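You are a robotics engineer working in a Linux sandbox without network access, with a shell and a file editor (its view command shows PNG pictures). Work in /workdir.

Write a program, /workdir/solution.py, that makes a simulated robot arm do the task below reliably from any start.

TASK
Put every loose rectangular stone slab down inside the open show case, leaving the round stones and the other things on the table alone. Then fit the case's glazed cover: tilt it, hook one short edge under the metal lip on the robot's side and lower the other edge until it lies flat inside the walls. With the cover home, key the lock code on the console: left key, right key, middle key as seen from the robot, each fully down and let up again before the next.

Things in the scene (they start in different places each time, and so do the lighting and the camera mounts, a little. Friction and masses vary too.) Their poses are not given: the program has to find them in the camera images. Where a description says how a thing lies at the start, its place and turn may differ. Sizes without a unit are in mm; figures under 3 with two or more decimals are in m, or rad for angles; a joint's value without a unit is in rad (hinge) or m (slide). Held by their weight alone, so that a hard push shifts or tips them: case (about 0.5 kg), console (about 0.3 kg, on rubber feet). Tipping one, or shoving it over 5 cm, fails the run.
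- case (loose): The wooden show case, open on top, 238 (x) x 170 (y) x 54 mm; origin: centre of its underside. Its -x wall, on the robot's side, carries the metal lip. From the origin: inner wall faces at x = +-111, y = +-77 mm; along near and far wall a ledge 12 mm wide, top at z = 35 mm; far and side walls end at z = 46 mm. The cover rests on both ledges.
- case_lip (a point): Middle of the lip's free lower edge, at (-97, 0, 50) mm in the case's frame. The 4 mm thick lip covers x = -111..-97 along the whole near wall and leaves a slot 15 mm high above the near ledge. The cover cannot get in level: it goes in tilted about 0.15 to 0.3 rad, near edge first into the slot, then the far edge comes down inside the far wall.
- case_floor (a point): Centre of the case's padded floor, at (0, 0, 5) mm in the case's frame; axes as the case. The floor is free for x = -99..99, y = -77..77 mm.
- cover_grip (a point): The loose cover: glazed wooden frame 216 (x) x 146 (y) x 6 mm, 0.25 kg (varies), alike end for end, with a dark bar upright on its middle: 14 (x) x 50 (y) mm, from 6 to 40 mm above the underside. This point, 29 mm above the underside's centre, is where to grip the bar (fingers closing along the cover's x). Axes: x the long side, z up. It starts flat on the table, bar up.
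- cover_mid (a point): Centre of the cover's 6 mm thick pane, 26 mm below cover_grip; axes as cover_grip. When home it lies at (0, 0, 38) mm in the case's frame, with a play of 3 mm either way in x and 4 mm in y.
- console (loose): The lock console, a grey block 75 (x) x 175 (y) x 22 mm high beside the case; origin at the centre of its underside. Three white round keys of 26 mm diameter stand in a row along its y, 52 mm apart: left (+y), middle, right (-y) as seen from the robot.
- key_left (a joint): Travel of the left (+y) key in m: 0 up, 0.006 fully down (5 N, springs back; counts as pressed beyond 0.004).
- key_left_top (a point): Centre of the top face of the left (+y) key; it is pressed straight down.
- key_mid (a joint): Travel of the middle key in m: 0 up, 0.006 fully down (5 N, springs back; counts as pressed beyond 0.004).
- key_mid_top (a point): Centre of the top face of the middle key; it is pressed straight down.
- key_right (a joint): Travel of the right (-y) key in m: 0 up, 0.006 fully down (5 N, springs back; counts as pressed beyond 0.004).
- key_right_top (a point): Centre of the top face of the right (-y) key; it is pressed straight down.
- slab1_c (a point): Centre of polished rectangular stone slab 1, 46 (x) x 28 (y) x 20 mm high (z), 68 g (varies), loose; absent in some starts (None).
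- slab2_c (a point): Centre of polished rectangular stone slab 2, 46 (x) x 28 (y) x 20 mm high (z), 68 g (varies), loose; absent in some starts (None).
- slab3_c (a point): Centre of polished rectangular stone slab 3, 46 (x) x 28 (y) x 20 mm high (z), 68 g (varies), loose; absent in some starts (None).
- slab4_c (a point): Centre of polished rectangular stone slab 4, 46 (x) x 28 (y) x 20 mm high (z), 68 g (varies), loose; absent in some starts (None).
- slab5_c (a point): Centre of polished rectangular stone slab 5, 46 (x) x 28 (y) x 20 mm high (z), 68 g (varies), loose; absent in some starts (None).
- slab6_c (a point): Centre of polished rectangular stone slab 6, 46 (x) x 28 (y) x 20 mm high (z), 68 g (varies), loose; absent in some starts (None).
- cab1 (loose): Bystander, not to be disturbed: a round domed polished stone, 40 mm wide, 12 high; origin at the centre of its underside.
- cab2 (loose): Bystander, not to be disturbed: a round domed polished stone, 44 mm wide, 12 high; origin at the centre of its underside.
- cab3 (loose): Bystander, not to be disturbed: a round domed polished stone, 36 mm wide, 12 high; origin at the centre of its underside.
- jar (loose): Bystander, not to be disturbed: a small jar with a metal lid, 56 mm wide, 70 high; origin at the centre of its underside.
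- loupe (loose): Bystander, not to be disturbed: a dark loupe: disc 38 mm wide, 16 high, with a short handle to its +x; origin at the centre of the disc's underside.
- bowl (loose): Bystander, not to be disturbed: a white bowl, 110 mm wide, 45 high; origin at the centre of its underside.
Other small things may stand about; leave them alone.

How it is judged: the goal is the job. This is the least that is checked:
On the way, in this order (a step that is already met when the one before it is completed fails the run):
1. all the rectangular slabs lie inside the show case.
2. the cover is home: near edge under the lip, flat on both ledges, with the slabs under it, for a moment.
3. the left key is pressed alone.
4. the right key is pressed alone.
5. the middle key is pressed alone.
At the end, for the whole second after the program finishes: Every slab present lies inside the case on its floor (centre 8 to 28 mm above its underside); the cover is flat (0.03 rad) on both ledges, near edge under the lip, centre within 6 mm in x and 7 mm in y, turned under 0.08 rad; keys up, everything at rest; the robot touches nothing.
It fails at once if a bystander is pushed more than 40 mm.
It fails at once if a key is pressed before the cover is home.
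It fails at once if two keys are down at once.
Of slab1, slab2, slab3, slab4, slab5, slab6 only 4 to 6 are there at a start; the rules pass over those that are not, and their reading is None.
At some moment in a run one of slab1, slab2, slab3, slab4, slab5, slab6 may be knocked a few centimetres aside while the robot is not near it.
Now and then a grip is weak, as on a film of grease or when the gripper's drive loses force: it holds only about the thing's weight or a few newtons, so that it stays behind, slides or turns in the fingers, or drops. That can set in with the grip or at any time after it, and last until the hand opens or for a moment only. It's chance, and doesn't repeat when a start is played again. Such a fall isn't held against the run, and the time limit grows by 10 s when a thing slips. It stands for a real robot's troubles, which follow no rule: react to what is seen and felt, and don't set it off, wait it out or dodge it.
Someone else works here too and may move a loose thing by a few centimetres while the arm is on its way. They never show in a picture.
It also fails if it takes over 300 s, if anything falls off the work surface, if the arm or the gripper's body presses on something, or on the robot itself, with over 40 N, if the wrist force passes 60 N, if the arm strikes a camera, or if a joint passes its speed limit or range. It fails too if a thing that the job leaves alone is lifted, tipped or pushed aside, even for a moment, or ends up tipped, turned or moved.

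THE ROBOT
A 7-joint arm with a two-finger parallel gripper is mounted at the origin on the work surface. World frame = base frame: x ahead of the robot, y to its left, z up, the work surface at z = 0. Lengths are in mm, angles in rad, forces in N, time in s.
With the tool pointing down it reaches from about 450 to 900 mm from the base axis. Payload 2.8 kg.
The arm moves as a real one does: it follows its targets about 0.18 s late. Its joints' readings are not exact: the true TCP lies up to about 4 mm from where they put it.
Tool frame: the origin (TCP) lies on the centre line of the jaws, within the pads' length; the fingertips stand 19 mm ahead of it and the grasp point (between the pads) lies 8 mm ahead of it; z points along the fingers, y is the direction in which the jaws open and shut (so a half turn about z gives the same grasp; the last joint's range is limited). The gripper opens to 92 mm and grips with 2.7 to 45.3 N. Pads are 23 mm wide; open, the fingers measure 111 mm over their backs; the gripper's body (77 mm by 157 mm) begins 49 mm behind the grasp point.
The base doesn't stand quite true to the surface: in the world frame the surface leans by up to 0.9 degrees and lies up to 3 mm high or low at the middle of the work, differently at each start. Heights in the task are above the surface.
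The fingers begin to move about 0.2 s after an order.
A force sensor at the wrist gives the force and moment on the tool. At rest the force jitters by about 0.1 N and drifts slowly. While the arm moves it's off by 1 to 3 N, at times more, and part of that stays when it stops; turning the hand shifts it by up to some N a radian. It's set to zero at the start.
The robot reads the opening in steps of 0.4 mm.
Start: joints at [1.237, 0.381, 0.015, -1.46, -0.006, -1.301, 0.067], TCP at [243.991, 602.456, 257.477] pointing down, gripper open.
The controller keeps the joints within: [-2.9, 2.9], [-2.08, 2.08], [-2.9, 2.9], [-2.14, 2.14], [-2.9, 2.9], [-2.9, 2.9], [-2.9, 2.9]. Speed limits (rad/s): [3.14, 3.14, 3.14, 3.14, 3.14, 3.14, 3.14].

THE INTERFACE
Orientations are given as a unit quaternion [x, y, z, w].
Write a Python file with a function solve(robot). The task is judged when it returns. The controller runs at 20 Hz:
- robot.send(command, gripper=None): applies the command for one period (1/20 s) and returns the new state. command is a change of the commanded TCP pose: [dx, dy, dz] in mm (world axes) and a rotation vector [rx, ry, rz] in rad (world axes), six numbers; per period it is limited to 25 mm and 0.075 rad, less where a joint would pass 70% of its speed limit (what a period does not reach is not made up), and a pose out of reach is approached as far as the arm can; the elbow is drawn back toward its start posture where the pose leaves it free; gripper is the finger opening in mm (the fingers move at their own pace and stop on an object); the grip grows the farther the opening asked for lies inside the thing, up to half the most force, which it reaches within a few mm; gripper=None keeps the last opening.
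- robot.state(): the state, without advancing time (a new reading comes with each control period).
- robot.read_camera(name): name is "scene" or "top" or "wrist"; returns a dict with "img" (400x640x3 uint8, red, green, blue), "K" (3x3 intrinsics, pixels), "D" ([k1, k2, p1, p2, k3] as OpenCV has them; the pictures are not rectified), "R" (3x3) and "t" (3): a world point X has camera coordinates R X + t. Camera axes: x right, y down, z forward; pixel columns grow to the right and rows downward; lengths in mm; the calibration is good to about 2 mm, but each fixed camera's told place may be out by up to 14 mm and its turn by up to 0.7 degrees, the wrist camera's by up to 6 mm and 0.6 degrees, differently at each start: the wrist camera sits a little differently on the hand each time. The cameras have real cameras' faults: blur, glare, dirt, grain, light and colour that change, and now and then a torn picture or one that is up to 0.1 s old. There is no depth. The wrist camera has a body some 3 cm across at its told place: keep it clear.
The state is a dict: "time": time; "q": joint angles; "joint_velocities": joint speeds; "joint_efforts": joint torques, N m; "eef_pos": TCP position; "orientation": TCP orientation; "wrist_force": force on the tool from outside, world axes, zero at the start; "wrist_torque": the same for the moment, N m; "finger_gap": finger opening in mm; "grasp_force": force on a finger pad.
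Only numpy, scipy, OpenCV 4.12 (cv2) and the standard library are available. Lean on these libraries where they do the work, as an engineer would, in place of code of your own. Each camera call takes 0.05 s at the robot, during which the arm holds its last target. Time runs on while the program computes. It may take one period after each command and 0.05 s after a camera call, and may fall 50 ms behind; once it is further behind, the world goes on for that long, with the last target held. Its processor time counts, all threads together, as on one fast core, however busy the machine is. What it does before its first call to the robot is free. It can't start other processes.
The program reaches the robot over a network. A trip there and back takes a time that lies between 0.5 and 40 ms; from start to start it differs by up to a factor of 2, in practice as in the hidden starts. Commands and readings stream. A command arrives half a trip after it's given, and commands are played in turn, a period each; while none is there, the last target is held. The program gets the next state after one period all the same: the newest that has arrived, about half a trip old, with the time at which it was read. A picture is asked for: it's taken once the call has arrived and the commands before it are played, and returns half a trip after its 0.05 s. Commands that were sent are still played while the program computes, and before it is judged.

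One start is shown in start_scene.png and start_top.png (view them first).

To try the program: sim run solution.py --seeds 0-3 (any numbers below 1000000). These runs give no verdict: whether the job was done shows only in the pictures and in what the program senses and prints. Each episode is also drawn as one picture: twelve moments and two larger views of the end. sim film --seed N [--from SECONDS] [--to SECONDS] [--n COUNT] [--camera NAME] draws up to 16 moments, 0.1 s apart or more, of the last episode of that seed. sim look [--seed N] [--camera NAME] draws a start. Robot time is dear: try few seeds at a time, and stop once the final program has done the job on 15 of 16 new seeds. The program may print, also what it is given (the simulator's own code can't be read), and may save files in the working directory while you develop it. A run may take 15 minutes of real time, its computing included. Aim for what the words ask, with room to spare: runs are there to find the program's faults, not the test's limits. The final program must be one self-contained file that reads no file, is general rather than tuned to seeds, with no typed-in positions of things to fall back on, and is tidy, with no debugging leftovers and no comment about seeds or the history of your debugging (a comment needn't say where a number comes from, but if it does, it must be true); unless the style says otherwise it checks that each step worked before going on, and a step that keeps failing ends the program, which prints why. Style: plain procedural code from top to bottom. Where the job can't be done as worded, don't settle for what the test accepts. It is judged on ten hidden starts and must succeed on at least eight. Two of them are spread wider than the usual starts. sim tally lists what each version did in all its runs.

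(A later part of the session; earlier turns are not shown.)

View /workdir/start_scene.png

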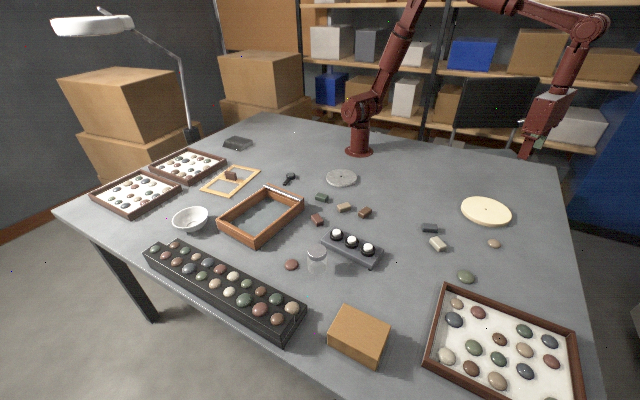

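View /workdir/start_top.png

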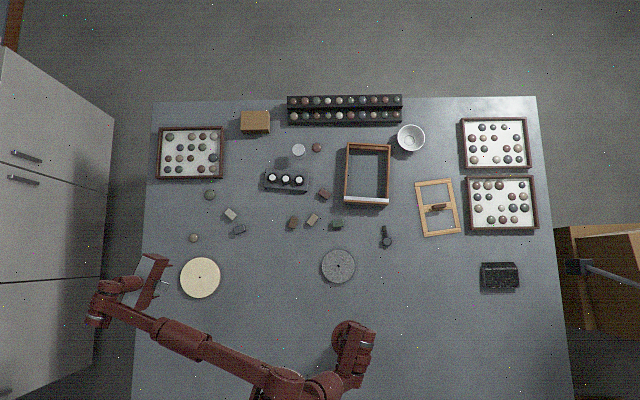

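```bash
cd /workdir; cat > solution.py <<'E'
"""Put the stone slabs in the show case, fit its cover and key the lock code.

The top camera gives rough places for the case, the cover and the console; everything
else is measured with the wrist camera, just before it is needed. Lengths are in mm.
A pose is a 4x4 matrix. A hand pose sits at the TCP with z up along the fingers, y the
way the jaws shut and x toward the wrist camera.
"""
import itertools

import cv2
import numpy as np
from scipy.optimize import least_squares
from scipy.spatial.transform import Rotation

# A wooden thing is a list of boxes: x0, x1, y0, y1, z0, z1, and 1 if the box is wood.
CASE = np.array([[-119, 119, 77, 85, 0, 46, 1], [-119, 119, -85, -77, 0, 46, 1],
                 [111, 119, -77, 77, 0, 46, 1], [-119, -111, -85, 85, 0, 54, 1],
                 [99, 111, -77, 77, 0, 35, 1], [-111, -99, -77, 77, 0, 35, 1],
                 [-111, -97, -85, 85, 50, 54, 0], [-99, 99, -77, 77, 0, 5, 0]], float)
COVER = np.array([[-108, 108, 55, 73, 0, 6, 1], [-108, 108, -73, -55, 0, 6, 1],
                  [90, 108, -55, 55, 0, 6, 1], [-108, -90, -55, 55, 0, 6, 1],
                  [-15, 15, -55, 55, 0, 6, 1], [-7, 7, -25, 25, 6, 40, 1]], float)
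CONSOLE = np.array([-38, 38, -88, 88, 0, 22], float)
SLAB = np.array([46.0, 28.0, 20.0])
SLAB_BOX = np.c_[-SLAB / 2, SLAB / 2].ravel()
MOST_SLABS, FEWEST_SLABS = 6, 4
FLOOR, LEDGE = 5.0, 35.0
SLOTS = [(x, y) for x in (60, 0, -60) for y in (-34, 34)]  # in the case's frame, far ones first
KEY_PITCH, KEY_RADIUS, KEY_TOP, KEY_TRAVEL = 52.0, 13.0, 42.0, 6.0
CODE = (("left", KEY_PITCH), ("right", -KEY_PITCH), ("middle", 0.0))

PERIOD = 0.05
LAG = 4  # periods by which the arm trails its target
TIP = 19.0  # fingertips below the TCP
OPEN = 92.0
TRAVEL = 100.0  # TCP height at which the fingers clear everything on the table
FAST, CARRY, SLOW, CREEP = 400.0, 250.0, 90.0, 14.0  # mm/s
TURN = 1.2  # rad/s
REACH = (440.0, 860.0)
COVER_TILT = 0.18

# How far a first guess may be off: x, y, z and the turns about them.
ON_TABLE = (10, 10, 0.3, 0.0005, 0.0005, 0.05)
ANYHOW = (15, 15, 20, 0.2, 0.2, 0.1)

world = {}  # what has been found out, and the arm's target


def say(robot, text):
    print(f"{robot.state()['time']:6.1f} s  {text}")


# ---------------------------------------------------------------- poses
def pose(xyz=(0, 0, 0), rotvec=(0, 0, 0)):
    T = np.eye(4)
    T[:3, :3] = Rotation.from_rotvec(rotvec).as_matrix()
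    T[:3, 3] = xyz
    return T


def planar(x, y, z, yaw=0.0):
    return pose((x, y, z), (0, 0, yaw))


def apply(T, points):
    return np.asarray(points, float) @ T[:3, :3].T + T[:3, 3]


def inv(T):
    return np.linalg.inv(T)


def yaw_of(T):
    return np.arctan2(T[1, 0], T[0, 0])


def tilt_of(T):
    return np.arccos(min(T[2, 2], 1.0))


def bearing(T):
    return np.arctan2(T[1, 3], T[0, 3])


def nearest_yaw(yaw, wanted):
    """The yaw or its half turn, whichever is nearer the wanted one."""
    return wanted + (yaw - wanted + np.pi / 2) % np.pi - np.pi / 2


def difference(A, B):
    """Shift and rotation vector, in world axes, that take pose A to pose B."""
    return np.r_[B[:3, 3] - A[:3, 3], Rotation.from_matrix(B[:3, :3] @ A[:3, :3].T).as_rotvec()]


def distance(A, B):
    return np.linalg.norm(A[:3, 3] - B[:3, 3])


def nudged(T, d):
    N = pose(T[:3, 3] + d[:3], d[3:6])
    N[:3, :3] = N[:3, :3] @ T[:3, :3]
    return N


def raised(T, dz):
    return planar(0, 0, dz) @ T


def corners(box, margin=0.0):
    return np.array(list(itertools.product(*(box[:6].reshape(3, 2) + (-margin, margin)))))


def on_table(T, z=0.0, yaw=None):
    """The pose z above the table at T's place, with T's yaw unless one is given."""
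    x, y, _ = apply(inv(world["table"]), T[:3, 3])
    return world["table"] @ planar(x, y, z, yaw_of(T) if yaw is None else yaw)


def over(T, frame, half_x, half_y):
    """Whether T lies over a rectangle about a frame's origin."""
    x, y, _ = apply(inv(frame), T[:3, 3])
    return abs(x) < half_x and abs(y) < half_y


# ---------------------------------------------------------------- moving
def hand_pose(robot):
    state = robot.state()
    turn = Rotation.from_quat(state["orientation"]) * Rotation.from_euler("x", np.pi)
    return pose(state["eef_pos"], turn.as_rotvec())


def force(robot):
    return np.array(robot.state()["wrist_force"], float)


def gap(robot):
    return robot.state()["finger_gap"]


def step(robot, target, trim=True):
    """Send one period's target, and trim away the arm's standing error across its way."""
    trail = world["trail"]
    command = difference(trail[-1], target)
    going = difference(trail[0], target)
    length = np.linalg.norm(going[:3])
    if trim and length < 50 and np.linalg.norm(going[3:]) < 0.06:
        error = difference(hand_pose(robot), trail[-LAG])
        for part, still in ((slice(0, 3), 0.3), (slice(3, 6), 0.002)):
            size = np.linalg.norm(going[part])
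            if size > still:
                error[part] -= going[part] * (error[part] @ going[part]) / size ** 2
        command += 0.11 * np.clip(error, -10, 10)
    world["trail"] = trail[1:] + [target]
    robot.send(command, world["opening"])


def wait(robot, seconds, trim=True):
    for _ in range(round(seconds / PERIOD)):
        step(robot, world["trail"][-1], trim)


def settle(robot, within=1.0, longest=1.5):
    """Wait until the hand rests at its target."""
    wait(robot, 0.3)
    for _ in range(round(longest / PERIOD)):
        before = hand_pose(robot)
        wait(robot, PERIOD)
        now = hand_pose(robot)
        if distance(now, world["trail"][-1]) < within and distance(now, before) < 0.5:
            return


def move(robot, *legs, guard=None, stop=None):
    """Go smoothly through legs of (pose, speed); False if stopped on the way.

    The hand stops where the force has changed by guard newtons upward (or twice that
    sideways), or where stop() says so.
    """
    def numbers(T):
        return np.r_[T[:3, 3], Rotation.from_matrix(T[:3, :3]).as_euler("xyz")]

    path = [numbers(world["trail"][-1])]
    for target, speed in legs:
        d = numbers(target) - path[-1]
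        seconds = max(np.linalg.norm(d[:3]) / speed, np.linalg.norm(d[3:]) / min(TURN, speed / 150))
        path.extend(np.linspace(path[-1], path[-1] + d, int(seconds / PERIOD) + 2)[1:])
    window = np.hanning(9)[1:-1] / np.hanning(9).sum()
    path = np.pad(path, ((6, 6 + (LAG + 1 if guard else 0)), (0, 0)), "edge")
    path = np.transpose([np.convolve(column, window, "valid") for column in path.T])
    rest = force(robot)
    for p in path[1:]:
        step(robot, pose(p[:3], Rotation.from_euler("xyz", p[3:]).as_rotvec()))
        push = force(robot) - rest
        if guard and max(push[2], np.linalg.norm(push[:2]) / 2) > guard:
            world["touched"] = hand_pose(robot)
            step(robot, world["touched"], trim=False)
            wait(robot, 0.2, trim=False)
            return False
        if stop and stop():
            return False
    return True


def travel(robot, target, within=4.0):
    """Go to a pose above the table, rising clear of things first."""
    here = world["trail"][-1]
    clear = on_table(here, TRAVEL)[2, 3] - here[2, 3]
    rise = [(raised(here, clear), CARRY)] if clear > 15 else []
    move(robot, *rise, (target, FAST))
    settle(robot, within)


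def set_fingers(robot, opening):
    """Order an opening and wait until the fingers have stopped."""
    world["opening"] = opening
    wait(robot, 0.3, trim=False)
    for _ in range(20):
        before = gap(robot)
        wait(robot, 0.1, trim=False)
        if abs(gap(robot) - before) < 0.5:
            return


# ---------------------------------------------------------------- pictures
def make_view(shot, hand=None, opening=None):
    """An undistorted, white-balanced picture with its camera; hand and opening go with the wrist's."""
    K = np.array(shot["K"], float)
    raw = cv2.medianBlur(np.asarray(shot["img"]), 3)
    maps = cv2.initUndistortRectifyMap(K, np.array(shot["D"], float), None, K, raw.shape[1::-1], cv2.CV_32FC1)
    img = cv2.remap(raw.astype(np.float32), *maps, cv2.INTER_LINEAR, borderMode=cv2.BORDER_REPLICATE)
    usable = cv2.remap(np.ones(raw.shape[:2], np.uint8), *maps, cv2.INTER_NEAREST)
    told = np.eye(4)
    told[:3, :3], told[:3, 3] = shot["R"], shot["t"]
    view = {"K": K, "told": told, "hand": hand, "usable": usable}
    if hand is not None:
        g = opening / 2
        for side in (-1, 1):
            finger = ((g - 4, -TIP), (g + 10, -TIP), (g - 4, 40), (g + 16, 40))
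            hide(view, hand, [(x, side * y, z) for x in (-14, 14) for y, z in finger])
            hide(view, hand, corners(np.array([0, 17, side * g, side * (g + 45), 38, 45])))
        usable[340:] = 0  # the gripper's body
    grey = np.median(img[::4, ::4][usable[::4, ::4] > 0], axis=0)
    view["img"] = img = img * (140 / np.maximum(grey, 20))
    view["wood"] = cv2.GaussianBlur(0.8 * img[..., 0] + 0.2 * img[..., 1] - img[..., 2], (0, 0), 0.8)
    return view


def look(robot):
    shot = robot.read_camera("wrist")
    return make_view(shot, hand_pose(robot), gap(robot))


def look_at(robot, T, height, yaw, offset=(0, 0)):
    """Take a wrist picture with T's place in the middle of the unhidden part."""
    spot = on_table(T, height, yaw) @ planar(offset[0] + 0.15 * height - 45, offset[1] + 10, 0)
    radius = np.hypot(*spot[:2, 3])
    spot[:2, 3] *= np.clip(radius, REACH[0], REACH[1] - 0.2 * height) / radius
    travel(robot, spot)
    return look(robot)


def extrinsic(view):
    """World to camera, with the wrist camera's measured mounting error taken out."""
    return view["told"] if view["hand"] is None else world["mount"] @ view["told"]


def project(view, points, E=None):
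    p = apply(extrinsic(view) if E is None else E, points) @ view["K"].T
    return p[..., :2] / np.maximum(p[..., 2:], 1.0)


def hide(view, T, points):
    """Mark what lies behind the convex hull of the points as unusable."""
    px = project(view, apply(T, points)).round().astype(np.int32)
    cv2.fillConvexPoly(view["usable"], cv2.convexHull(px), 0)


def sample(image, px):
    flat = px.reshape(len(px), -1, 2).astype(np.float32)
    return cv2.remap(image, flat, None, cv2.INTER_LINEAR).reshape(px.shape[:-1] + image.shape[2:])


def rectify(view, image, frame, half, cell):
    """The image resampled on the square +-half of a frame's xy plane; columns run along x."""
    grid = np.array([[cell, 0, -half], [0, cell, -half], [0, 0, 0], [0, 0, 1.0]])
    H = view["K"] @ (extrinsic(view) @ frame @ grid)[:3]
    n = int(2 * half / cell) + 1
    return cv2.warpPerspective(image, H, (n, n), flags=cv2.INTER_LINEAR | cv2.WARP_INVERSE_MAP)


def match(view, image, frame, half, cell, drawing, yaws):
    """Best place in a frame's plane for a drawing (+1 bright, -1 dark, 0 either): correlation, pose."""
    usable = rectify(view, view["usable"], frame, half, cell) > 0
    flat = rectify(view, image, frame, half, cell)
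    best = (0.0, frame)
    if not usable.any():
        return best
    flat[~usable] = np.median(flat[usable])
    n = int(165 / cell)
    y, x = np.mgrid[-n:n + 1, -n:n + 1] * cell
    for yaw in yaws:
        c, s = np.cos(yaw), np.sin(yaw)
        template = drawing(c * x + s * y, c * y - s * x).astype(np.float32)
        support = (template != 0).astype(np.float32)
        template = support * (template - template[support > 0].mean())
        mean, square = (cv2.filter2D(f, -1, support / support.sum()) for f in (flat, flat * flat))
        spread = np.sqrt((np.maximum(square - mean * mean, 0) + 25) * support.sum())
        score = cv2.filter2D(flat, -1, template / np.linalg.norm(template)) / spread
        _, top, _, (col, row) = cv2.minMaxLoc(score)
        if top > best[0]:
            best = (top, frame @ planar(col * cell - half, row * cell - half, 0, yaw))
    return best


def draw_case(x, y):
    d = np.maximum(abs(x) - 119, abs(y) - 85)
    return np.where((d < 0) & (d > -13), 1, np.where(d < 16, -1, 0))


def draw_cover(x, y):
    d = np.maximum(abs(x) - 108, abs(y) - 73)
    return np.where((d < 0) & ((d > -18) | (abs(x) < 15)), 1, np.where(d < 12, -1, 0))


def draw_keys(x, y):
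    r = np.hypot(x, np.minimum(abs(y), abs(abs(y) - KEY_PITCH)))
    return np.where(r < KEY_RADIUS, 1, np.where(r < KEY_RADIUS + 7, -1, 0))


def overview(robot):
    """Rough poses of the case, the cover and the console from the top camera."""
    facing = np.arange(-1.0, 1.01, 0.1)
    for _ in range(3):
        view = make_view(robot.read_camera("top"))
        wanted = {"case": (view["wood"], 46, 6, draw_case, facing, 0.45),
                  "cover": (view["wood"], 6, 6, draw_cover, np.arange(0, np.pi, 0.1), 0.5),
                  "console": (view["img"].mean(2), KEY_TOP, 4, draw_keys, facing, 0.55)}
        for name, (image, z, cell, drawing, yaws, enough) in wanted.items():
            if name not in world:
                score, T = match(view, image, planar(560, 0, z), 560, cell, drawing, yaws)
                if score > enough:
                    world[name] = on_table(T)
        missing = [name for name in wanted if name not in world]
        if not missing:
            return
        wait(robot, 0.5)
    raise RuntimeError("the top camera does not show the " + " or the ".join(missing))


# ---------------------------------------------------------------- fitting the outline of wooden things
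def edge_points(boxes):
    """Points along the level edges of the boxes, and the edges' directions."""
    points, directions = [], []
    for box in boxes:
        for axis, across, z in itertools.product((0, 1), (0, 1), box[4:6]):
            along = np.arange(box[2 * axis] + 3, box[2 * axis + 1] - 2, 5.0)
            p = np.full((len(along), 3), z)
            p[:, axis], p[:, 1 - axis] = along, box[2 - 2 * axis + across]
            points.append(p)
            directions.append(np.tile(np.eye(3)[axis], (len(p), 1)))
    return np.vstack(points), np.vstack(directions)


def cast(view, things, px):
    """For each pixel: the depth of the first box hit, whether it is wood, and which way its face looks."""
    rays = np.c_[px, np.ones(len(px))] @ inv(view["K"]).T
    depth, wood, face = np.full(len(px), np.inf), np.zeros(len(px), bool), np.full(len(px), -1)
    for k, (boxes, T) in enumerate(things):
        camera = inv(extrinsic(view) @ T)
        slopes = 1 / (camera[:3, :3] @ rays.T + 1e-12)
        for box in boxes:
            a, b = ((box[i:6:2] - camera[:3, 3])[:, None] * slopes for i in (0, 1))
            near = np.minimum(a, b)
            enter = near.max(0)
            hit = (enter <= np.maximum(a, b).min(0)) & (enter < depth)
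            depth[hit], wood[hit], face[hit] = enter[hit], box[6] > 0, 3 * k + near[:, hit].argmax(0)
    return depth, wood, face


def find_edges(view, boxes, T, reach, others=()):
    """Search up to reach pixels either way for the borders between wood and anything else.

    Returns the model points, the pixels found for them, the normals, and how many were sought.
    """
    points, directions = edge_points(boxes)
    px = project(view, apply(T, points))
    along = project(view, apply(T, points + directions)) - px
    along /= np.linalg.norm(along, axis=1, keepdims=True) + 1e-9
    normal = along[:, ::-1] * (1, -1)
    hits = cast(view, [(boxes, T), *others], np.vstack([px + k * normal for k in (-4, -0.2, 0.2, 4)]))
    depth, wood, face = (h.reshape(4, -1) for h in hits)
    keep = abs(depth[1:3] - apply(extrinsic(view) @ T, points)[:, 2]).min(0) < 3
    keep &= (wood[1] != wood[2]) & (wood[0] == wood[1]) & (wood[2] == wood[3])
    if reach < 6:  # a sliver of a side face blurs into the edge beside it
        keep &= np.where(wood[1], face[0] == face[1], face[2] == face[3])
    normal[wood[1]] *= -1
    for k in (-4, 4):
        keep &= sample(view["usable"], px + k * normal) > 0
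    points, px, along, normal = points[keep], px[keep], along[keep], normal[keep]
    if not len(px):
        return points, px, normal, 0
    offsets = np.arange(-reach - 2, reach + 3.0)
    lines = px[:, None] + offsets[:, None] * normal[:, None]
    profile = np.mean([sample(view["wood"], lines + k * along[:, None]) for k in (-2, 0, 2)], axis=0)
    slope = (profile[:, 2:] - profile[:, :-2]) * (sample(view["usable"], lines)[:, 1:-1] > 0)
    liking = np.exp(-0.5 * (offsets[2:-2] / reach) ** 2)
    i, rows = (slope[:, 1:-1] * liking).argmax(1) + 1, np.arange(len(px))
    a, b, c = slope[rows, i - 1], slope[rows, i], slope[rows, i + 1]
    shift = offsets[1:-1][i] + np.clip(0.5 * (c - a) / np.maximum(2 * b - a - c, 1e-6), -1, 1)
    good = b > 2.5
    return points[good], (px + shift[:, None] * normal)[good], normal[good], len(px)


def edge_errors(view, T, edges, E=None):
    points, found, normal, _ = edges
    return ((project(view, apply(T, points), E) - found) * normal).sum(1)


def share_that_fits(errors, edges):
    return (abs(errors) < 2).sum() / max(sum(e[3] for e in edges), 40)


def fit_wood(views, boxes, start, doubt, others=(), reaches=(16, 9, 5, 3)):
    """Fit a pose to the outline in the views: the share of the outline that fits, and the pose."""
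    d, doubt = np.zeros(6), np.array(doubt, float)
    for reach in reaches:
        edges = [find_edges(v, boxes, nudged(start, d * doubt), reach, others) for v in views]

        def errors(x):
            T = nudged(start, x * doubt)
            return np.concatenate([edge_errors(v, T, e) for v, e in zip(views, edges)])

        scale = max(reach / 4, 0.8)
        d = least_squares(lambda x: np.r_[errors(x) / scale, np.repeat(x, 25) / 4], d,
                          loss="cauchy", max_nfev=6).x
    return share_that_fits(errors(d), edges), nudged(start, d * doubt)


def fit_mount(views, starts):
    """Fit the wrist camera's mounting error and the case's pose together: share that fits, pose."""
    doubt = np.array([4, 4, 4, 0.006, 0.006, 0.006, 20, 20, 3, 0.01, 0.01, 0.05])
    d, case = np.zeros(12), starts[0]
    for _ in range(2):
        edges = [find_edges(v, CASE, T, 4) for v, T in zip(views, starts)]

        def errors(x):
            mount, T = nudged(np.eye(4), (x * doubt)[:6]), nudged(case, (x * doubt)[6:])
            return np.concatenate([edge_errors(v, T, e, mount @ v["told"]) for v, e in zip(views, edges)])

        d = least_squares(lambda x: np.r_[errors(x) / 1.5, np.repeat(x, 25) / 2], d,
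                          loss="soft_l1", max_nfev=15).x
        world["mount"] = nudged(np.eye(4), (d * doubt)[:6])
        starts = [nudged(case, (d * doubt)[6:])] * len(views)
    return share_that_fits(errors(d), edges), starts[0]


def case_in(view, doubt=ON_TABLE, others=()):
    """The case in a picture taken near where it last stood: share that fits, pose."""
    share, T = fit_wood([view], CASE, on_table(world["case"]), doubt, others)
    if share < 0.85:
        rough = match(view, view["wood"], on_table(world["case"], 46), 220, 4, draw_case, np.arange(-0.4, 0.41, 0.08))
        return max((share, T), fit_wood([view], CASE, on_table(rough[1]), doubt, others), key=lambda f: f[0])
    return share, T


def find_case(robot, yaw=None, cover_in_hand=None):
    """Look at the whole case and note its pose; returns the picture."""
    for height in (250, 320, 280):
        view = look_at(robot, world["case"], height, yaw_of(world["case"]) if yaw is None else yaw)
        if cover_in_hand is not None:
            hide_cover(view, cover_in_hand)
        share, T = case_in(view)
        if share > 0.65:
            world["case"] = T
            return view
    raise RuntimeError("the case is not to be seen where it stood")


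def case_unmoved(view):
    """Check the case against a close picture that shows part of it, and refine its pose."""
    share, T = fit_wood([view], CASE, world["case"], (2, 2, 0.3, 0.0005, 0.0005, 0.005), reaches=(12, 5, 3))
    if share < 0.6 or distance(T, world["case"]) > 4:
        return False
    world["case"] = T
    return True


def calibrate(robot):
    """Measure the wrist camera's mount and the table's plane on the empty case."""
    rough = (10, 10, 5, 0.01, 0.01, 0.05)
    for _ in range(3):
        views, starts = [], []
        for height, turn in ((290, 0), (220, 1.5), (190, 0), (220, -1.5)):
            views.append(look_at(robot, world["case"], height, bearing(world["case"]) + turn))
            share, T = case_in(views[-1], rough)
            starts.append(T)
            if share > 0.6:
                world["case"] = T
        share, case = fit_mount(views, starts)
        if share > 0.8:
            break
        world["mount"] = np.eye(4)
    else:
        raise RuntimeError("the pictures of the case do not agree with each other")

    # Pictures cannot tell how high the camera sits on the hand; touching the case's floor does.
    world["opening"] = 0.0
    floor = case @ planar(0, 0, FLOOR + TIP, -1.0)
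    travel(robot, raised(floor, 70))
    if not move(robot, (raised(floor, 12), 1.5 * SLOW), guard=8):
        raise RuntimeError("something is in the way inside the case")
    wait(robot, 0.2)
    if move(robot, (raised(floor, -14), CREEP), guard=2.5):
        raise RuntimeError("the case's floor is not where it was seen")
    error = world["touched"][2, 3] - floor[2, 3]
    move(robot, (raised(floor, 70), CARRY))
    world["opening"] = OPEN
    world["mount"] = pose(-error * extrinsic(views[0])[:3, 2]) @ world["mount"]
    world["case"] = raised(case, error)
    world["table"] = world["case"] @ planar(0, 0, 0, -yaw_of(case))
    say(robot, f"wrist camera calibrated, {np.linalg.norm(world['mount'][:3, 3]):.1f} mm from its told place")


# ---------------------------------------------------------------- finding slabs
LYING = {"flat": pose((0, 0, 10)), "on its side": pose((0, 0, 14), (np.pi / 2, 0, 0)),
         "on end": pose((0, 0, 23), (0, np.pi / 2, 0))}
EDGE_AXES = np.repeat(np.eye(3), 4, axis=0)
EDGE_SIDES = np.array([np.insert(s, a, 0) for a in range(3) for s in itertools.product((-1, 1), repeat=2)])
FACE_GRID = np.array(list(itertools.product(np.linspace(-0.6, 0.6, 4), repeat=2)))


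def add_edge_field(view):
    """Add log brightness and colour, and per pixel an edge's clearness times cos, sin of twice its angle."""
    if "edges" in view:
        return
    r, g, b = cv2.split(np.log(view["img"] + 15))
    tones = cv2.GaussianBlur(cv2.merge([(r + g + b) / 3, 2.4 * (r - g), r + g - 2 * b]), (0, 0), 0.9)
    gx, gy = cv2.Sobel(tones, -1, 1, 0, scale=1 / 8), cv2.Sobel(tones, -1, 0, 1, scale=1 / 8)
    ones = np.ones((1, 3), np.float32)
    c, s = cv2.transform(gx * gx - gy * gy, ones), cv2.transform(2 * gx * gy, ones)
    square = np.hypot(c, s) + 1e-12
    strength = np.sqrt(square)
    clear = strength / (strength + 0.2 * cv2.GaussianBlur(strength, (0, 0), 4) + 0.014)
    gain = np.minimum(clear / 0.62, 1) ** 2 * view["usable"] / square
    view["tones"], view["edges"] = tones, cv2.merge([c * gain, s * gain, view["usable"].astype(np.float32)])


def slab_scores(view, R, centre):
    """How well each of many slab poses fits the picture, 0 to 1: all edges there and the top plain."""
    add_edge_field(view)
    E = extrinsic(view)
    R, centre = E[:3, :3] @ R, apply(E, centre)
    half = SLAB / 2 - 1.5  # the edges are rounded
    eye = -np.einsum("nij,ni->nj", R, centre)
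    up = abs(eye[0]).argmax()
    top = np.sign(eye[0, up])
    model = np.vstack([EDGE_SIDES - 0.8 * EDGE_AXES, EDGE_SIDES + 0.8 * EDGE_AXES, np.insert(FACE_GRID, up, top, 1)])
    p = ((model * half) @ R.transpose(0, 2, 1) + centre[:, None]) @ view["K"].T
    px = (p[..., :2] / p[..., 2:]).astype(np.float32)
    start, run = px[:, :12], px[:, 12:24] - px[:, :12]
    length = np.hypot(run[..., 0], run[..., 1]) + 1e-6
    field = sample(view["edges"], start[:, :, None] + np.linspace(0, 1, 7)[:, None] * run[:, :, None])
    c, s = (run[..., 1] ** 2 - run[..., 0] ** 2) / length ** 2, -2 * run[..., 0] * run[..., 1] / length ** 2
    clear = np.hypot(field[..., 0], field[..., 1]) + 1e-4
    aligned = np.maximum(field[..., 0] * c[..., None] + field[..., 1] * s[..., None], 0) / clear
    agree = (clear * aligned ** 6).sum(2) / np.maximum(field[..., 2].sum(2), 3)
    faces_seen = (eye[:, None] * EDGE_SIDES > half).sum(2)
    weight = np.array([0, 1, 0.6])[faces_seen] * length * np.where(EDGE_SIDES[:, up] == top, 1, 0.3)
    outline = np.exp((np.log(agree + 0.01) * weight).sum(1) / weight.sum(1))
    mottle = np.linalg.norm(sample(view["tones"], px[:, 24:]).std(1), axis=1)
    return outline / (1 + (mottle / 0.12) ** 2)


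def fit_slab(views, start, spread, count=72, rounds=4):
    """Random search around a pose, narrowing on the best tries: score, pose."""
    rng = np.random.default_rng(0)
    mean, spread, best = np.zeros(6), np.array(spread, float), (0.0, start)
    for _ in range(rounds):
        d = mean + spread * rng.standard_normal((count, 6))
        d[0] = mean
        R = Rotation.from_rotvec(d[:, 3:]).as_matrix() @ start[:3, :3]
        scores = np.mean([slab_scores(v, R, start[:3, 3] + d[:, :3]) for v in views], axis=0)
        order = np.argsort(-scores)[:count // 12]
        if scores[order[0]] > best[0]:
            best = (scores[order[0]], nudged(start, d[order[0]]))
        mean, spread = d[order[:len(order) // 2]].mean(0), 0.7 * d[order].std(0) + 0.2 * spread
    return best


def slab_guesses(view, ground, half, lying, count):
    """Poses on a ground plane where the picture has edges like those of a slab's top face."""
    add_edge_field(view)
    cell, border = 2.0, 16
    size = abs(lying[:3, :3]) @ SLAB
    frame = ground @ planar(0, 0, size[2] - 1)
    field = cv2.GaussianBlur(rectify(view, view["edges"], frame, half, cell)[..., :2], (0, 0), 0.7)
    n = len(field)
    field = np.pad(field, ((border, border), (border, border), (0, 0)))
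    origin, ahead = project(view, apply(frame, [(0, 0, 0), (1, 0, 0)]))
    turn = np.arctan2(*(ahead - origin)[::-1])  # the frame's x axis as it runs in the picture
    yaws = np.arange(12) * np.pi / 12
    maps = np.zeros((len(yaws), n, n), np.float32)
    for total, yaw in zip(maps, yaws):
        agree = field @ np.float32([np.cos(2 * (turn - yaw)), np.sin(2 * (turn - yaw))])
        for k in (0, 1):
            edges = np.maximum(agree * (1 - 2 * k), 0)
            for sign in (-1, 1):
                side = np.zeros((7, 3))
                side[:, k], side[:, 1 - k] = sign * (size[k] / 2 - 1.5), np.linspace(-0.36, 0.36, 7) * size[1 - k]
                shifts = (apply(planar(0, 0, 0, yaw), side) / cell + border).round().astype(int)
                total += np.sqrt(sum(edges[r:r + n, c:c + n] for c, r, _ in shifts) / 7) / 4
    score, which = maps.max(0), maps.argmax(0)
    guesses = []
    for _ in range(count):
        _, top, _, (col, row) = cv2.minMaxLoc(score)
        if top > 0.45:
            guesses.append(ground @ planar(col * cell - half, row * cell - half, 0, yaws[which[row, col]]) @ lying)
        cv2.circle(score, (col, row), 5, 0, -1)
    return guesses


def distinct(found, least, apart=24):
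    """Of (score, pose) pairs scoring over least, the best pose at each place, best first."""
    kept = []
    for score, T in sorted(found, key=lambda f: -f[0]):
        if score > least and all(distance(T, K) > apart for K in kept):
            kept.append(T)
    return kept


def resting_slabs(view, ground, half, ways, count, wanted=lambda T: True):
    """(score, pose) of what may be slabs resting on a ground plane."""
    guesses = [T for way in ways for T in slab_guesses(view, ground, half, LYING[way], count) if wanted(T)]
    return [fit_slab([view], T, (2, 2, 0.7, 0, 0, 0.1)) for T in guesses]


def in_the_open(T):
    """Whether a place is within reach and not taken by the case, the cover or the console."""
    taken = (("case", 124, 90), ("cover", 108, 73), ("console", 38, 88))
    return np.hypot(*T[:2, 3]) < 920 and not any(over(T, world[name], x, y) for name, x, y in taken)


def stowed(slab):
    """Whether a slab lies in the case, low enough for the cover."""
    top = apply(inv(world["case"]) @ slab, corners(SLAB_BOX))[:, 2].max()
    return over(slab, world["case"], 99, 77) and top < LEDGE + 1


def sweep(robot, rows):
    """Wrist pictures along arcs, each given as (radius, bearings)."""
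    world["opening"] = OPEN
    views = []
    for radius, bearings in rows:
        for a in bearings:
            travel(robot, planar(radius * np.cos(a), radius * np.sin(a), 300, a), within=10)
            views.append(look(robot))
    return views


def slabs_on_table(views, ways):
    found = []
    for view in views:
        found += resting_slabs(view, on_table(view["hand"] @ planar(-20, 0, 0)), 280, ways, 16, in_the_open)
    return distinct(found, 0.36, apart=32)


def search_for_slabs(robot, place):
    """Slabs in any attitude about a place, from two pictures: on the table, in or on the case."""
    world["opening"] = OPEN
    views = [look_at(robot, place, 210, bearing(place), (0, side)) for side in (-45, 45)]
    near_case = over(place, world["case"], 220, 190)
    found = []
    for view in views:
        for z, way in itertools.product((0, FLOOR) if near_case else (0,), LYING):
            for T in slab_guesses(view, on_table(place, z), 160, LYING[way], 10 if way == "flat" else 5):
                if over(T, world["case"], 99, 77) if z else not over(T, world["case"], 119, 85):
                    found.append(fit_slab(views, T, (2, 2, 0.7, 0, 0, 0.1)))
    resting = distinct(found, 0.6)
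    for view, z in itertools.product(views, (8, 25, 50) if near_case else (8,)):
        for T in slab_guesses(view, on_table(place, z), 160, LYING["flat"], 9):
            if all(distance(T, K) > 15 for K in resting):
                score, T = fit_slab(views, T, (3, 3, 6, 0.3, 0.3, 0.15), 180, 7)
                found.append((0.85 * score, T))  # more freedom fits anything a little better
    return [T for T in distinct(found, 0.42, apart=19) if not over(T, world["cover"], 20, 60)]


# ---------------------------------------------------------------- moving slabs
def room_map(frame, half, things, blocked=None):
    """Distance to the nearest obstacle (negative inside one) on a 1 mm grid in a frame's plane."""
    if blocked is None:
        blocked = np.zeros((2 * half + 1,) * 2, np.uint8)
    for box, T in things:
        outline = apply(inv(frame) @ T, corners(box))[:, :2] + half
        cv2.fillConvexPoly(blocked, cv2.convexHull(outline.round().astype(np.int32)), 1)
    return cv2.distanceTransform(1 - blocked, cv2.DIST_L2, 3) - cv2.distanceTransform(blocked, cv2.DIST_L2, 3)


def room_at(room, points):
    return sample(room, points[:, :2] + len(room) // 2).min()


def patch(x0, x1, y0, y1):
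    return np.array(list(itertools.product(np.linspace(x0, x1, 7), np.linspace(y0, y1, 5), (0,))))


def finger_prints(opening):
    return np.vstack([patch(-12, 12, side * opening / 2, side * (opening / 2 + 10)) for side in (-1, 1)])


def plan_grip(view, slab, neighbours):
    """The grip with the most room for the fingers: hand pose, the slab's width there, opening."""
    half, frame = 90, on_table(slab, 6)
    add_edge_field(view)
    tones = rectify(view, view["tones"], frame, half, 1.0)
    hide(view, slab, corners(SLAB_BOX, 2))
    known = rectify(view, view["usable"], frame, half, 1.0) > 0
    tones -= np.median(tones[known], axis=0)
    stuff = known & ((np.hypot(tones[..., 1], tones[..., 2]) > 0.17) | (tones[..., 0] < -0.8))
    stuff = cv2.morphologyEx(stuff.astype(np.uint8), cv2.MORPH_OPEN, np.ones((5, 5), np.uint8))
    local = apply(inv(frame) @ slab, corners(SLAB_BOX))
    bottom, top = local[:, 2].min() + 6, local[:, 2].max() + 6
    ground = FLOOR if over(slab, world["case"], 119, 85) else 0.0
    tips = max(ground + 5, top - 16, bottom + 4)
    if tips > ground + 20:
        stuff[:] = 0
    things = [(box, world["case"]) for box in CASE if box[5] > tips - 3]
    things += [(SLAB_BOX, T) for T in neighbours if apply(inv(frame), T[:3, 3])[2] + 16 > tips - 3]
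    room = room_map(frame, half, things + [(CONSOLE, world["console"])], stuff)
    options = []
    for axis, slack, shift in itertools.product(range(3), (16, 9), (0, -7, 7)):
        across = slab[:3, axis]
        if abs(across[2]) < 0.72:
            yaw = nearest_yaw(np.arctan2(across[1], across[0]) - np.pi / 2, 0.6 * bearing(slab))
            hand = on_table(slab, tips + TIP, yaw) @ planar(shift, 0, 0)
            width = np.ptp(apply(inv(hand) @ slab, corners(SLAB_BOX))[:, 1])
            free = room_at(room, apply(inv(frame) @ hand, finger_prints(width + slack)))
            merit = min(free, 7) + 0.2 * slack - 0.3 * abs(shift) - 0.08 * width - 20 * abs(across[2])
            options.append((merit, hand, SLAB[axis], width + slack))
    return max(options, key=lambda o: o[0])[1:]


def plan_place(in_hand, width, inside):
    """The hand pose that sets the held slab on a free part of the case's floor."""
    case = world["case"]
    slope = np.arctan(in_hand[2, 0] / (in_hand[0, 0] + 1e-9)) if abs(in_hand[1, 0]) < 0.7 else 0.0
    lean = pose(rotvec=(0, np.sign(slope) * max(abs(slope) - 0.95, 0), 0))  # so that one on end falls over
    body = apply(lean @ in_hand, corners(SLAB_BOX))
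    low, high = body.min(0), body.max(0)
    prints = np.vstack([patch(low[0], high[0], low[1], high[1]), finger_prints(width + 12)])
    centring = planar(-(low[0] + high[0]) / 2, 0, FLOOR - low[2])
    room = room_map(case, 160, [(box, case) for box in CASE[:-1]] + [(SLAB_BOX, T) for T in inside])
    spots = [planar(x, y, 0) @ centring for x, y in SLOTS]
    best = next((S for S in spots if room_at(room, apply(S, prints)) > 5), None)
    if best is None:
        grid = itertools.product(range(-72, 73, 4), range(-48, 49, 4), (0, np.pi / 2))
        best = max((planar(x, y, 0, yaw) @ centring for x, y, yaw in grid),
                   key=lambda S: room_at(room, apply(S, prints)))
    return case @ best @ lean


def sight_slab(robot, guess, neighbours):
    """Look closely at a slab and plan its grip; None if there is no slab."""
    world["opening"] = OPEN
    lift = max(apply(inv(world["table"]), guess[:3, 3])[2] - 10, 0)
    level = min(range(2), key=lambda axis: abs(guess[2, 1 - axis]) + 0.3 * axis)
    yaw = nearest_yaw(np.arctan2(guess[1, 1 - level], guess[0, 1 - level]) - np.pi / 2, 0.6 * bearing(guess))
    for height in (TRAVEL, TRAVEL + 50, TRAVEL):
        view = look_at(robot, guess, height + lift, yaw)
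        found = [fit_slab([view], guess, (2.5, 2.5, 0.7, 0, 0, 0.08), 120, 5)]
        if found[0][0] < 0.6 and in_the_open(guess):
            found += resting_slabs(view, on_table(guess), 100, ("flat",), 6, in_the_open)
        slabs = [T for T in distinct(found, 0.45) if distance(T, guess) < 80]
        if slabs:
            slab = min(slabs, key=lambda T: distance(T, guess))
            if distance(slab, guess) < 20:
                return slab, plan_grip(view, slab, [T for T in neighbours if distance(T, slab) > 18])
            guess = slab
        elif height > TRAVEL:
            break
    return None


def pick_slab(robot, grip, width, opening):
    """Go down, shut the fingers, and check that they hold something as wide as the slab."""
    world["opening"] = opening
    move(robot, (raised(grip, 62), CARRY))
    settle(robot, 1.5)
    move(robot, (grip, SLOW), guard=6)
    short = hand_pose(robot)[2, 3] - grip[2, 3]
    if short > 9:
        return False
    if short > 1.5:
        move(robot, (raised(world["trail"][-1], 1.5), SLOW))
    set_fingers(robot, 0.0)
    return abs(gap(robot) - width) < 5


def way_round_console(start, end):
    """A way point that keeps a carried thing from passing over the keys, if one is needed."""
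    console = world["console"]
    line = np.linspace(start[:3, 3], end[:3, 3], 30)
    if not any(over(pose(p), console, 50, 95) for p in line):
        return []
    a, b = apply(inv(console), line[[0, -1]])
    ends = [np.sign(p[1]) * 105 for p in (a, b) if p[0] > -60]
    return [on_table(console @ planar(-70, y, 0), TRAVEL - 12, yaw_of(end)) for y in ends]


def carry_slab(robot, in_hand, width, inside):
    """Take the held slab into the case and let go; returns where it should lie, None if it was lost."""
    def lost():
        return gap(robot) < width - 5

    for attempt in range(3):
        place = plan_place(in_hand, width, inside)
        here, above = world["trail"][-1], raised(place, 62)
        up = raised(here, max(above[2, 3] - here[2, 3], 25))
        legs = [(T, CARRY) for T in (*way_round_console(here, above), above)]
        if not move(robot, (raised(here, 10), SLOW), (up, CARRY), *legs, stop=lost):
            return None
        settle(robot, 1.5)
        view = look(robot)
        hide(view, view["hand"] @ in_hand, corners(SLAB_BOX, 6))
        if attempt or case_unmoved(view):
            if move(robot, (raised(place, 4), SLOW), guard=6, stop=lost):
                move(robot, (raised(place, -4), CREEP), guard=2.5, stop=lost)
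            if lost():
                return None
            if hand_pose(robot)[2, 3] - place[2, 3] < (26 if attempt else 10):
                slab = hand_pose(robot) @ in_hand
                set_fingers(robot, width + 12)
                move(robot, (raised(world["trail"][-1], 25), 1.5 * SLOW))
                return slab
        before = world["case"]
        find_case(robot)
        inside = [world["case"] @ inv(before) @ T for T in inside]
    raise RuntimeError("a slab cannot be set down in the case")


def check_case(robot, expected):
    """Look for slabs at poses given in the case's frame; their measured poses if all lie stowed."""
    view = find_case(robot)
    found = [fit_slab([view], world["case"] @ T, (3, 3, 0.5, 0, 0, 0.08), 120, 5) for T in expected]
    slabs = distinct(found, 0.4)
    if len(slabs) == len(expected) and all(stowed(T) for T in slabs):
        return [inv(world["case"]) @ T for T in slabs]
    return None


def stow_slabs(robot, loose):
    """Put the loose slabs in the case; world['inside'] lists those there, in the case's frame."""
    failures = 0
    while loose:
        if failures > 8:
            raise RuntimeError("the slabs keep slipping or cannot be gripped")
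        inside = [world["case"] @ T for T in world["inside"]]
        sighting = sight_slab(robot, loose.pop(0), loose + inside)
        if sighting is None:
            say(robot, "no slab there on a closer look")
            continue
        slab, (grip, width, opening) = sighting
        loose = [T for T in loose if distance(T, slab) > 18]
        held = pick_slab(robot, grip, width, opening)
        placed = None
        if held:
            in_hand = inv(hand_pose(robot)) @ slab
            in_hand[1, 3] = 0
            placed = carry_slab(robot, in_hand, width, inside)
        else:
            set_fingers(robot, opening)
        where = hand_pose(robot)
        if placed is not None:
            world["opening"] = width + 12
            checked = check_case(robot, world["inside"] + [inv(world["case"]) @ placed])
            if checked:
                world["inside"] = checked
                say(robot, f"{len(checked)} in the case")
                continue
        failures += 1
        say(robot, "the grip missed" if not held else "the slab slipped" if placed is None
            else "the slabs do not lie as they were put")
        near_case = over(where, world["case"], 140, 105)
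        seen = [T for T in search_for_slabs(robot, where) if not (near_case and over(T, world["case"], 119, 85))]
        if near_case:
            find_case(robot)
            in_case = [T for T in search_for_slabs(robot, world["case"]) if over(T, world["case"], 119, 85)]
            world["inside"] = [inv(world["case"]) @ T for T in in_case if stowed(T)]
            seen += in_case
        strays = sorted((T for T in seen if not stowed(T)), key=lambda T: -T[2, 3])
        loose = strays + [T for T in loose if all(distance(T, S) > 18 for S in strays)]


def clear_table(robot, loose):
    """Stow the slabs, then sweep the table again until it shows none."""
    world["inside"] = []
    for _ in range(3):
        before = len(world["inside"])
        stow_slabs(robot, sorted(loose, key=lambda T: distance(T, world["case"])))
        count = len(world["inside"])
        if count >= MOST_SLABS or (count == before and count >= FEWEST_SLABS):
            return
        views = sweep(robot, ((720, np.linspace(-0.3, 0.8, 4)), (510, np.linspace(1.1, -0.6, 6))))
        loose = slabs_on_table(views, LYING)
        say(robot, f"another sweep shows {len(loose)} more that may be slabs")
    if len(world["inside"]) < FEWEST_SLABS or len(world["inside"]) > before:
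        raise RuntimeError("not all the slabs could be found")


# ---------------------------------------------------------------- the cover
def hide_cover(view, in_hand):
    for box in COVER:
        hide(view, view["hand"] @ in_hand, corners(box, 1.5))


def cover_grip(cover):
    """The hand pose for the cover's bar, the half turn chosen that suits the last joint."""
    grips = [cover @ planar(0, 0, 37, turn) for turn in (np.pi / 2, -np.pi / 2)]
    return min(grips, key=lambda G: abs(yaw_of(G) - 0.4 * bearing(G)))


def cover_in_case(x, z, tilt):
    """The cover's pose with its near lower edge at (x, z) in the case and its far edge tilted up."""
    return world["case"] @ pose((x, 0, z), (0, -tilt, 0)) @ planar(108, 0, 0)


def facing_as_case(cover):
    """Of the cover's two alike poses, the one whose x runs as the case's does."""
    return cover if cover[:3, 0] @ world["case"][:3, 0] > 0 else cover @ planar(0, 0, 0, np.pi)


def search_for_cover(robot):
    """The cover in any attitude near where it last was, from two pictures."""
    guess = world["cover"]
    for height in (270, 330):
        views = [look_at(robot, guess, height, yaw_of(cover_grip(guess)), (0, side)) for side in (-50, 50)]
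        if over(guess, world["case"], 200, 170):
            share, T = fit_wood(views, CASE, world["case"], ON_TABLE, [(COVER, guess)])
            if share > 0.7:
                world["case"] = T
        case = [(CASE, world["case"])]
        best = fit_wood(views, COVER, guess, ANYHOW, case)
        for view, z in itertools.product(views, (6, 30, 55)):
            if best[0] > 0.85:
                break
            rough = match(view, view["wood"], on_table(guess, z), 240, 5, draw_cover, np.arange(-1.5, 1.6, 0.1))[1]
            for lean in ((0, 0, 0), (0.25, 0, 0), (-0.25, 0, 0), (0, 0.2, 0), (0, -0.2, 0))[:5 if z == 30 else 1]:
                fit = fit_wood(views, COVER, rough @ pose((0, 0, -6), lean), ANYHOW, case, (24, 16, 9, 5, 3))
                best = max(best, fit, key=lambda f: f[0])
        if best[0] > 0.7:
            world["cover"] = best[1]
            return
    raise RuntimeError("the cover is not to be seen where it was left")


def find_cover(robot):
    """Note the cover's pose, expecting it flat on the table."""
    view = look_at(robot, world["cover"], 230, yaw_of(cover_grip(world["cover"])))
    rough = match(view, view["wood"], on_table(world["cover"], 6), 220, 4, draw_cover, np.arange(-0.5, 0.51, 0.07))[1]
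    share, T = fit_wood([view], COVER, on_table(rough), (10, 10, 1.5, 0.002, 0.002, 0.05))
    world["cover"] = T
    if share < 0.75:
        search_for_cover(robot)


def cover_is_home():
    T = inv(world["case"]) @ facing_as_case(world["cover"])
    x, y, z = T[:3, 3]
    return abs(x) < 4.5 and abs(y) < 5.5 and abs(z - LEDGE) < 3.2 and tilt_of(T) < 0.03


def pick_cover(robot):
    """Check the cover from just above its bar, then grip the bar; False if that did not work."""
    world["opening"] = 50.0
    travel(robot, cover_grip(world["cover"]) @ planar(-25, 0, 85), within=2)
    share, T = fit_wood([look(robot)], COVER, world["cover"], (3, 3, 1, 0.002, 0.002, 0.02), [(CASE, world["case"])])
    if share < 0.6:
        return False
    world["cover"] = T
    grip = cover_grip(T)
    move(robot, (grip @ planar(0, 0, 35), CARRY))
    settle(robot, 0.7)
    if not move(robot, (grip, SLOW / 2), guard=6):
        return False
    settle(robot, 0.5)
    set_fingers(robot, 0.0)
    return abs(gap(robot) - 14) < 4


def cover_in_hand(robot, view, expected):
    """Measure how the cover hangs in the hand; None if it is gone or has turned too far to be fitted."""
    behind = [(CASE, world["case"])]
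    share, T = fit_wood([view], COVER, view["hand"] @ expected, (0.5, 0.5, 3, 0.01, 0.01, 0.01), behind, (9, 5, 3))
    if share < 0.8:
        share, T = max((share, T), fit_wood([view], COVER, view["hand"] @ expected, (3, 3, 6, 0.08, 0.08, 0.03),
                                            behind, (30, 16, 9, 5, 3)), key=lambda f: f[0])
    in_hand = inv(view["hand"]) @ T
    return in_hand if share > 0.6 and tilt_of(in_hand) < 0.15 and gap(robot) > 10 else None


def withdrawal(cover):
    """Cover poses that free its near edge if that is under the lip."""
    T = inv(world["case"]) @ facing_as_case(cover)
    x, y, z = apply(T, (-108, 0, 0))
    if not (-118 < x < -92 and abs(y) < 30 and 28 < z < 48):
        return []
    flip = inv(facing_as_case(cover)) @ cover
    pivot = world["case"] @ planar(0, y, 0) @ inv(world["case"])
    return [pivot @ cover_in_case(at, LEDGE + 3, COVER_TILT) @ flip for at in (x + 1, -85)]


def let_go_of_cover(robot, in_hand):
    """Lower the cover until it rests on something, if it is still held, and open the hand."""
    here = world["trail"][-1]
    if gap(robot) > 10:
        move(robot, (on_table(here, 34), SLOW / 2), guard=6)
    world["cover"] = hand_pose(robot) @ in_hand
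    set_fingers(robot, 50.0)
    move(robot, (world["trail"][-1] @ planar(0, 0, 40), 1.5 * SLOW))


def insert_cover(robot):
    """With the bar gripped: lift the cover, hook it under the lip, lay it down and let go."""
    def lost():
        return gap(robot) < 10

    def hand_for(cover):
        return cover @ inv(in_hand)

    in_hand = inv(hand_pose(robot)) @ world["cover"]
    for _ in range(2):
        cover = hand_pose(robot) @ in_hand
        freeing = [hand_for(T) for T in withdrawal(cover)]
        start = (freeing or [world["trail"][-1]])[-1]
        up = raised(start, max(on_table(start, 112)[2, 3] - start[2, 3], 35))
        move(robot, *[(T, 2 * CREEP) for T in freeing], (raised(start, 8), 2 * CREEP), (up, SLOW), stop=lost)

        # Hover where a side wall and the far wall show through the glass.
        turns = [in_hand, in_hand @ planar(0, 0, 0, np.pi)]
        in_hand = min(turns, key=lambda T: abs(yaw_of(world["case"] @ inv(T)) - yaw_of(up)))
        hover = hand_for(world["case"] @ planar(25, 0, 74)) @ planar(42, 0, 0)
        if lost() or not move(robot, (hover, CARRY), stop=lost):
            break
        settle(robot)
        view = look(robot)
        measured = cover_in_hand(robot, view, in_hand)
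        if measured is None:
            break
        in_hand = measured
        hide_cover(view, in_hand)
        if not case_unmoved(view):
            find_case(robot, yaw_of(hover), in_hand)

        if not move(robot, (hand_for(cover_in_case(-85, 62, COVER_TILT)), CARRY), stop=lost):
            break
        settle(robot, 0.7)
        going = move(robot, (hand_for(cover_in_case(-85, LEDGE + 3.3, COVER_TILT)), 2.5 * CREEP), guard=5, stop=lost)
        if going:
            settle(robot, 0.5)
            going = move(robot, (hand_for(cover_in_case(-109, LEDGE + 3.3, COVER_TILT)), 1.5 * CREEP), guard=5, stop=lost)
        if going:
            arc = [hand_for(cover_in_case(-108.5, LEDGE + 2, f * COVER_TILT)) for f in (0.6, 0.3, 0.0)]
            if move(robot, *[(T, CREEP) for T in arc], guard=4, stop=lost):
                move(robot, (raised(arc[-1], -5), CREEP / 2), guard=3, stop=lost)
        if lost():
            break
        world["cover"] = hand_pose(robot) @ in_hand
        if cover_is_home():
            set_fingers(robot, 40.0)
            move(robot, (raised(world["trail"][-1], 40), 1.5 * SLOW))
            return
        say(robot, "the cover caught on something")
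    say(robot, "letting go of the cover to grip it afresh")
    let_go_of_cover(robot, in_hand)


def close_case(robot):
    find_cover(robot)
    for _ in range(5):
        if pick_cover(robot):
            insert_cover(robot)
        else:
            say(robot, "the cover's bar was not gripped")
            set_fingers(robot, 50.0)
        search_for_cover(robot)
        if cover_is_home():
            say(robot, "the cover is home")
            return
    raise RuntimeError("the cover will not go home")


# ---------------------------------------------------------------- the lock
def find_console(robot):
    for height in (125, 220, 300):
        view = look_at(robot, world["console"], height, yaw_of(world["console"]))
        grey, frame = view["img"].mean(2), on_table(world["console"], KEY_TOP)
        rough = match(view, grey, frame, 150, 3, draw_keys, np.arange(-0.4, 0.41, 0.08))[1]
        score, T = match(view, grey, rough, 90, 1, draw_keys, (-0.04, -0.02, 0, 0.02, 0.04))
        if score > 0.7:
            world["console"] = on_table(T)
            return
    raise RuntimeError("the console is not to be seen where it stood")


def press_key(robot, name, y):
    """Press a key with the shut fingers until it bottoms, and check how deep that was."""
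    world["opening"] = 0.0
    for _ in range(3):
        find_console(robot)
        key = world["console"] @ planar(0, y, KEY_TOP + TIP)
        move(robot, (raised(key, 30), CARRY), (raised(key, 9), SLOW))
        settle(robot)
        bottomed = not move(robot, (raised(key, -KEY_TRAVEL - 7), CREEP), guard=9)
        depth = key[2, 3] - world["touched"][2, 3]
        move(robot, (raised(key, 25), SLOW))
        if bottomed and abs(depth - KEY_TRAVEL) < 4.5:
            say(robot, f"{name} key pressed")
            return
    raise RuntimeError(f"the {name} key does not go down")


# ---------------------------------------------------------------- the job
def solve(robot):
    world.clear()
    world.update(mount=np.eye(4), table=np.eye(4), opening=OPEN, trail=[hand_pose(robot)] * 8)
    try:
        overview(robot)
        views = sweep(robot, ((550, np.linspace(1.05, -0.55, 6)), (750, np.linspace(-0.4, 0.8, 4))))
        calibrate(robot)
        find_cover(robot)
        find_console(robot)
        loose = slabs_on_table(views, ("flat",))
        say(robot, f"{len(loose)} things look like slabs")
        clear_table(robot, loose)
        close_case(robot)
        for name, y in CODE:
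            press_key(robot, name, y)
        say(robot, "done")
    except RuntimeError as reason:
        say(robot, f"giving up: {reason}")
    travel(robot, raised(world["trail"][-1], 80))
E
cat > wrap.txt <<'E'

import pickle as _pk, time as _tm, sys as _sys
_solve=solve
_calls=[]
def _trace(name,show):
    f=globals()[name]
    def g(*a,**k):
        r=f(*a,**k)
        _calls.append((name,_sys._getframe(1).f_code.co_name,len(_rec)-1,_rob[0].state()['time'],show(a,r)))
        return r
    globals()[name]=g
_rec=[];_log=[];_rob=[]
_trace('fit_wood',lambda a,r:(a[1] is COVER,r))
_trace('fit_mount',lambda a,r:r)
_trace('fit_slab',lambda a,r:r)
_trace('match',lambda a,r:r)
_trace('plan_grip',lambda a,r:r)
_trace('cover_in_hand',lambda a,r:r)
_trace('search_for_slabs',lambda a,r:r)
_trace('move',lambda a,r:r)
class _R:
    def __init__(s,r): s.r=r
    def state(s): return s.r.state()
    def send(s,c,g=None):
        g=_fault(s.r,g)
        st=s.r.send(c,g); _log.append((st,world['trail'][-1],g,_sys._getframe(3).f_code.co_name)); return st
    def read_camera(s,n):
        c=s.r.read_camera(n); d=dict(c); d.update(state=s.r.state(),name=n,world=dict(world),who=[_sys._getframe(i).f_code.co_name for i in (2,3)]); _rec.append(d); return c
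def _fault(r,g): return g
#FAULT
def solve(robot):
    t=_tm.time(); _rob.append(robot)
    try: _solve(_R(robot))
    except Exception:
        import traceback; print(traceback.format_exc())
    finally:
        n='d/r_%d.pkl'%(int(_tm.time()*1000)%10**8); _pk.dump((_rec,_log,_calls),open(n,'wb')); print('REC',n,len(_rec),'pics, real',round(_tm.time()-t))
E
cat > go.sh <<'E'
#!/bin/bash
# usage: go.sh seeds [faultfile]
python3 - "$2" <<'P'
import sys
w=open('wrap.txt').read()
if sys.argv[1]: w=w.replace('#FAULT',open(sys.argv[1]).read())
open('dbg.py','w').write(open('solution.py').read()+w)
P
sim run dbg.py --seeds $1 > d/out.txt 2>&1
awk '/^seed [0-9]+:/{s=$2; sub(":","",s)} /REC/{system("mv " $2 " d/run" s ".pkl")}' d/out.txt
cat d/out.txt
E
chmod +x go.sh
cat >> tools.py <<'E'
def mk(S,c):
    if 'world' in c: S.world.update(c['world'])
    return S.make_view(c,hand_of(c['state'])@np.diag([1,-1,-1,1.]),c['state']['finger_gap']) if c['name']=='wrist' else S.make_view(c)
E
cat > t6.py <<'E'
import solution as S
from solution import *
from tools import *
class R:
    def __init__(s,c): s.c=c
    def read_camera(s,n): return s.c
for f in ['s0','s9','a0','a1','a2','a3']:
    world.clear(); world.update(mount=np.eye(4),table=np.eye(4))
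    rec,_=pickle.load(open(f'd/{f}.pkl','rb'))
    t=time.process_time(); overview(R(rec[0])); print(time.process_time()-t,[p6(world[k])[[0,1,5]] for k in ('case','cover','console')])
    V=[mk(S,c) for c in rec if c['name']=='wrist'][::3 if f[0]=='s' else 1]
    t=time.process_time(); L=slabs_on_table(V,('flat',)); print(time.process_time()-t,[p6(T)[:2].round() for T in L])
    v=V[-2]
    for T in L[:1]:
        g=plan_grip(v,T,L[1:]); print(p6(T),p6(g[0]),g[1:],p6(inv(world['case'])@plan_place(inv(g[0])@T,g[1],[])))
E
OMP_NUM_THREADS=1 python3 t6.py
```

```text
1.5477477030000002 [array([624. , -32. ,  -0.2]), array([ 546. , -320. ,    0.2]), array([628. , 272. ,   0.1])]
3.0559091790000013 [array([508., 190.])]
[508.326 190.      9.535   0.      0.      0.408] [508.326 190.     24.      0.      0.      0.408] (np.float64(28.0), np.float64(44.000000000000014)) [ 60.    -34.     29.465   0.      0.      0.   ]
1.5462337010000002 [array([642. , -26. ,   0.1]), array([ 504. , -302. ,    0.9]), array([628. , 276. ,   0.2])]
2.842822333999999 [array([514., 214.])]
[514.328 214.038  10.285   0.      0.      1.17 ] [514.328 214.038  24.      0.      0.      1.17 ] (np.float64(28.0), np.float64(44.00000000000002)) [ 60.    -34.     28.715   0.      0.      0.   ]
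1.3603181860000007 [array([618. , -44. ,  -0.1]), array([ 426. , -302. ,    2.2]), array([604. , 224. ,  -0.1])]
2.666181692000002 [array([510., 312.]), array([477., 172.]), array([384., 280.]), array([438., 397.])]
[509.822 311.521  10.011   0.      0.      0.537] [509.822 311.521  24.      0.      0.      0.537] (np.float64(28.0), np.float64(44.0)) [ 60.    -34.     28.989   0.      0.     -0.   ]
1.444445523999999 [array([528., -20.,  -0.]), array([ 600. , -320. ,    2.6]), array([516. , 264. ,  -0.1])]
2.844003733000001 [array([416., 457.]), array([375., 268.]), array([463., 144.]), array([417., 222.]), array([ 451., -146.])]
[416.318 457.26    9.451   0.      0.      2.365] [416.318 457.26   24.      0.      0.     -0.776] (np.float64(28.0), np.float64(44.00000000000002)) [ 60.    -34.     29.549   0.      0.      0.   ]
0.8107869990000012 [array([654. , -92. ,  -0.1]), array([ 444. , -314. ,    1.5]), array([660. , 200. ,  -0.1])]
1.1460539129999994 [array([456.,  51.]), array([413., 193.]), array([502., 134.]), array([454., -66.]), array([496., 227.]), array([ 445., -141.])]
[455.991  50.596   8.923   0.      0.      0.965] [455.991  50.596  24.      0.      0.      0.965] (np.float64(28.0), np.float64(44.000000000000014)) [ 60.    -34.     30.077   0.      0.     -0.   ]
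0.7290576719999997 [array([654. ,  -8. ,   0.1]), array([ 432. , -308. ,    0.2]), array([636., 244.,  -0.])]
1.3151029990000005 [array([480., 136.]), array([518., 442.]), array([481.,  -9.]), array([423.,  64.]), array([306., 298.])]
[480.355 135.951  10.353   0.      0.      2.329] [480.355 135.951  24.      0.      0.     -0.813] (np.float64(28.0), np.float64(44.000000000000014)) [ 60.    -34.     28.647   0.      0.      0.   ]
```

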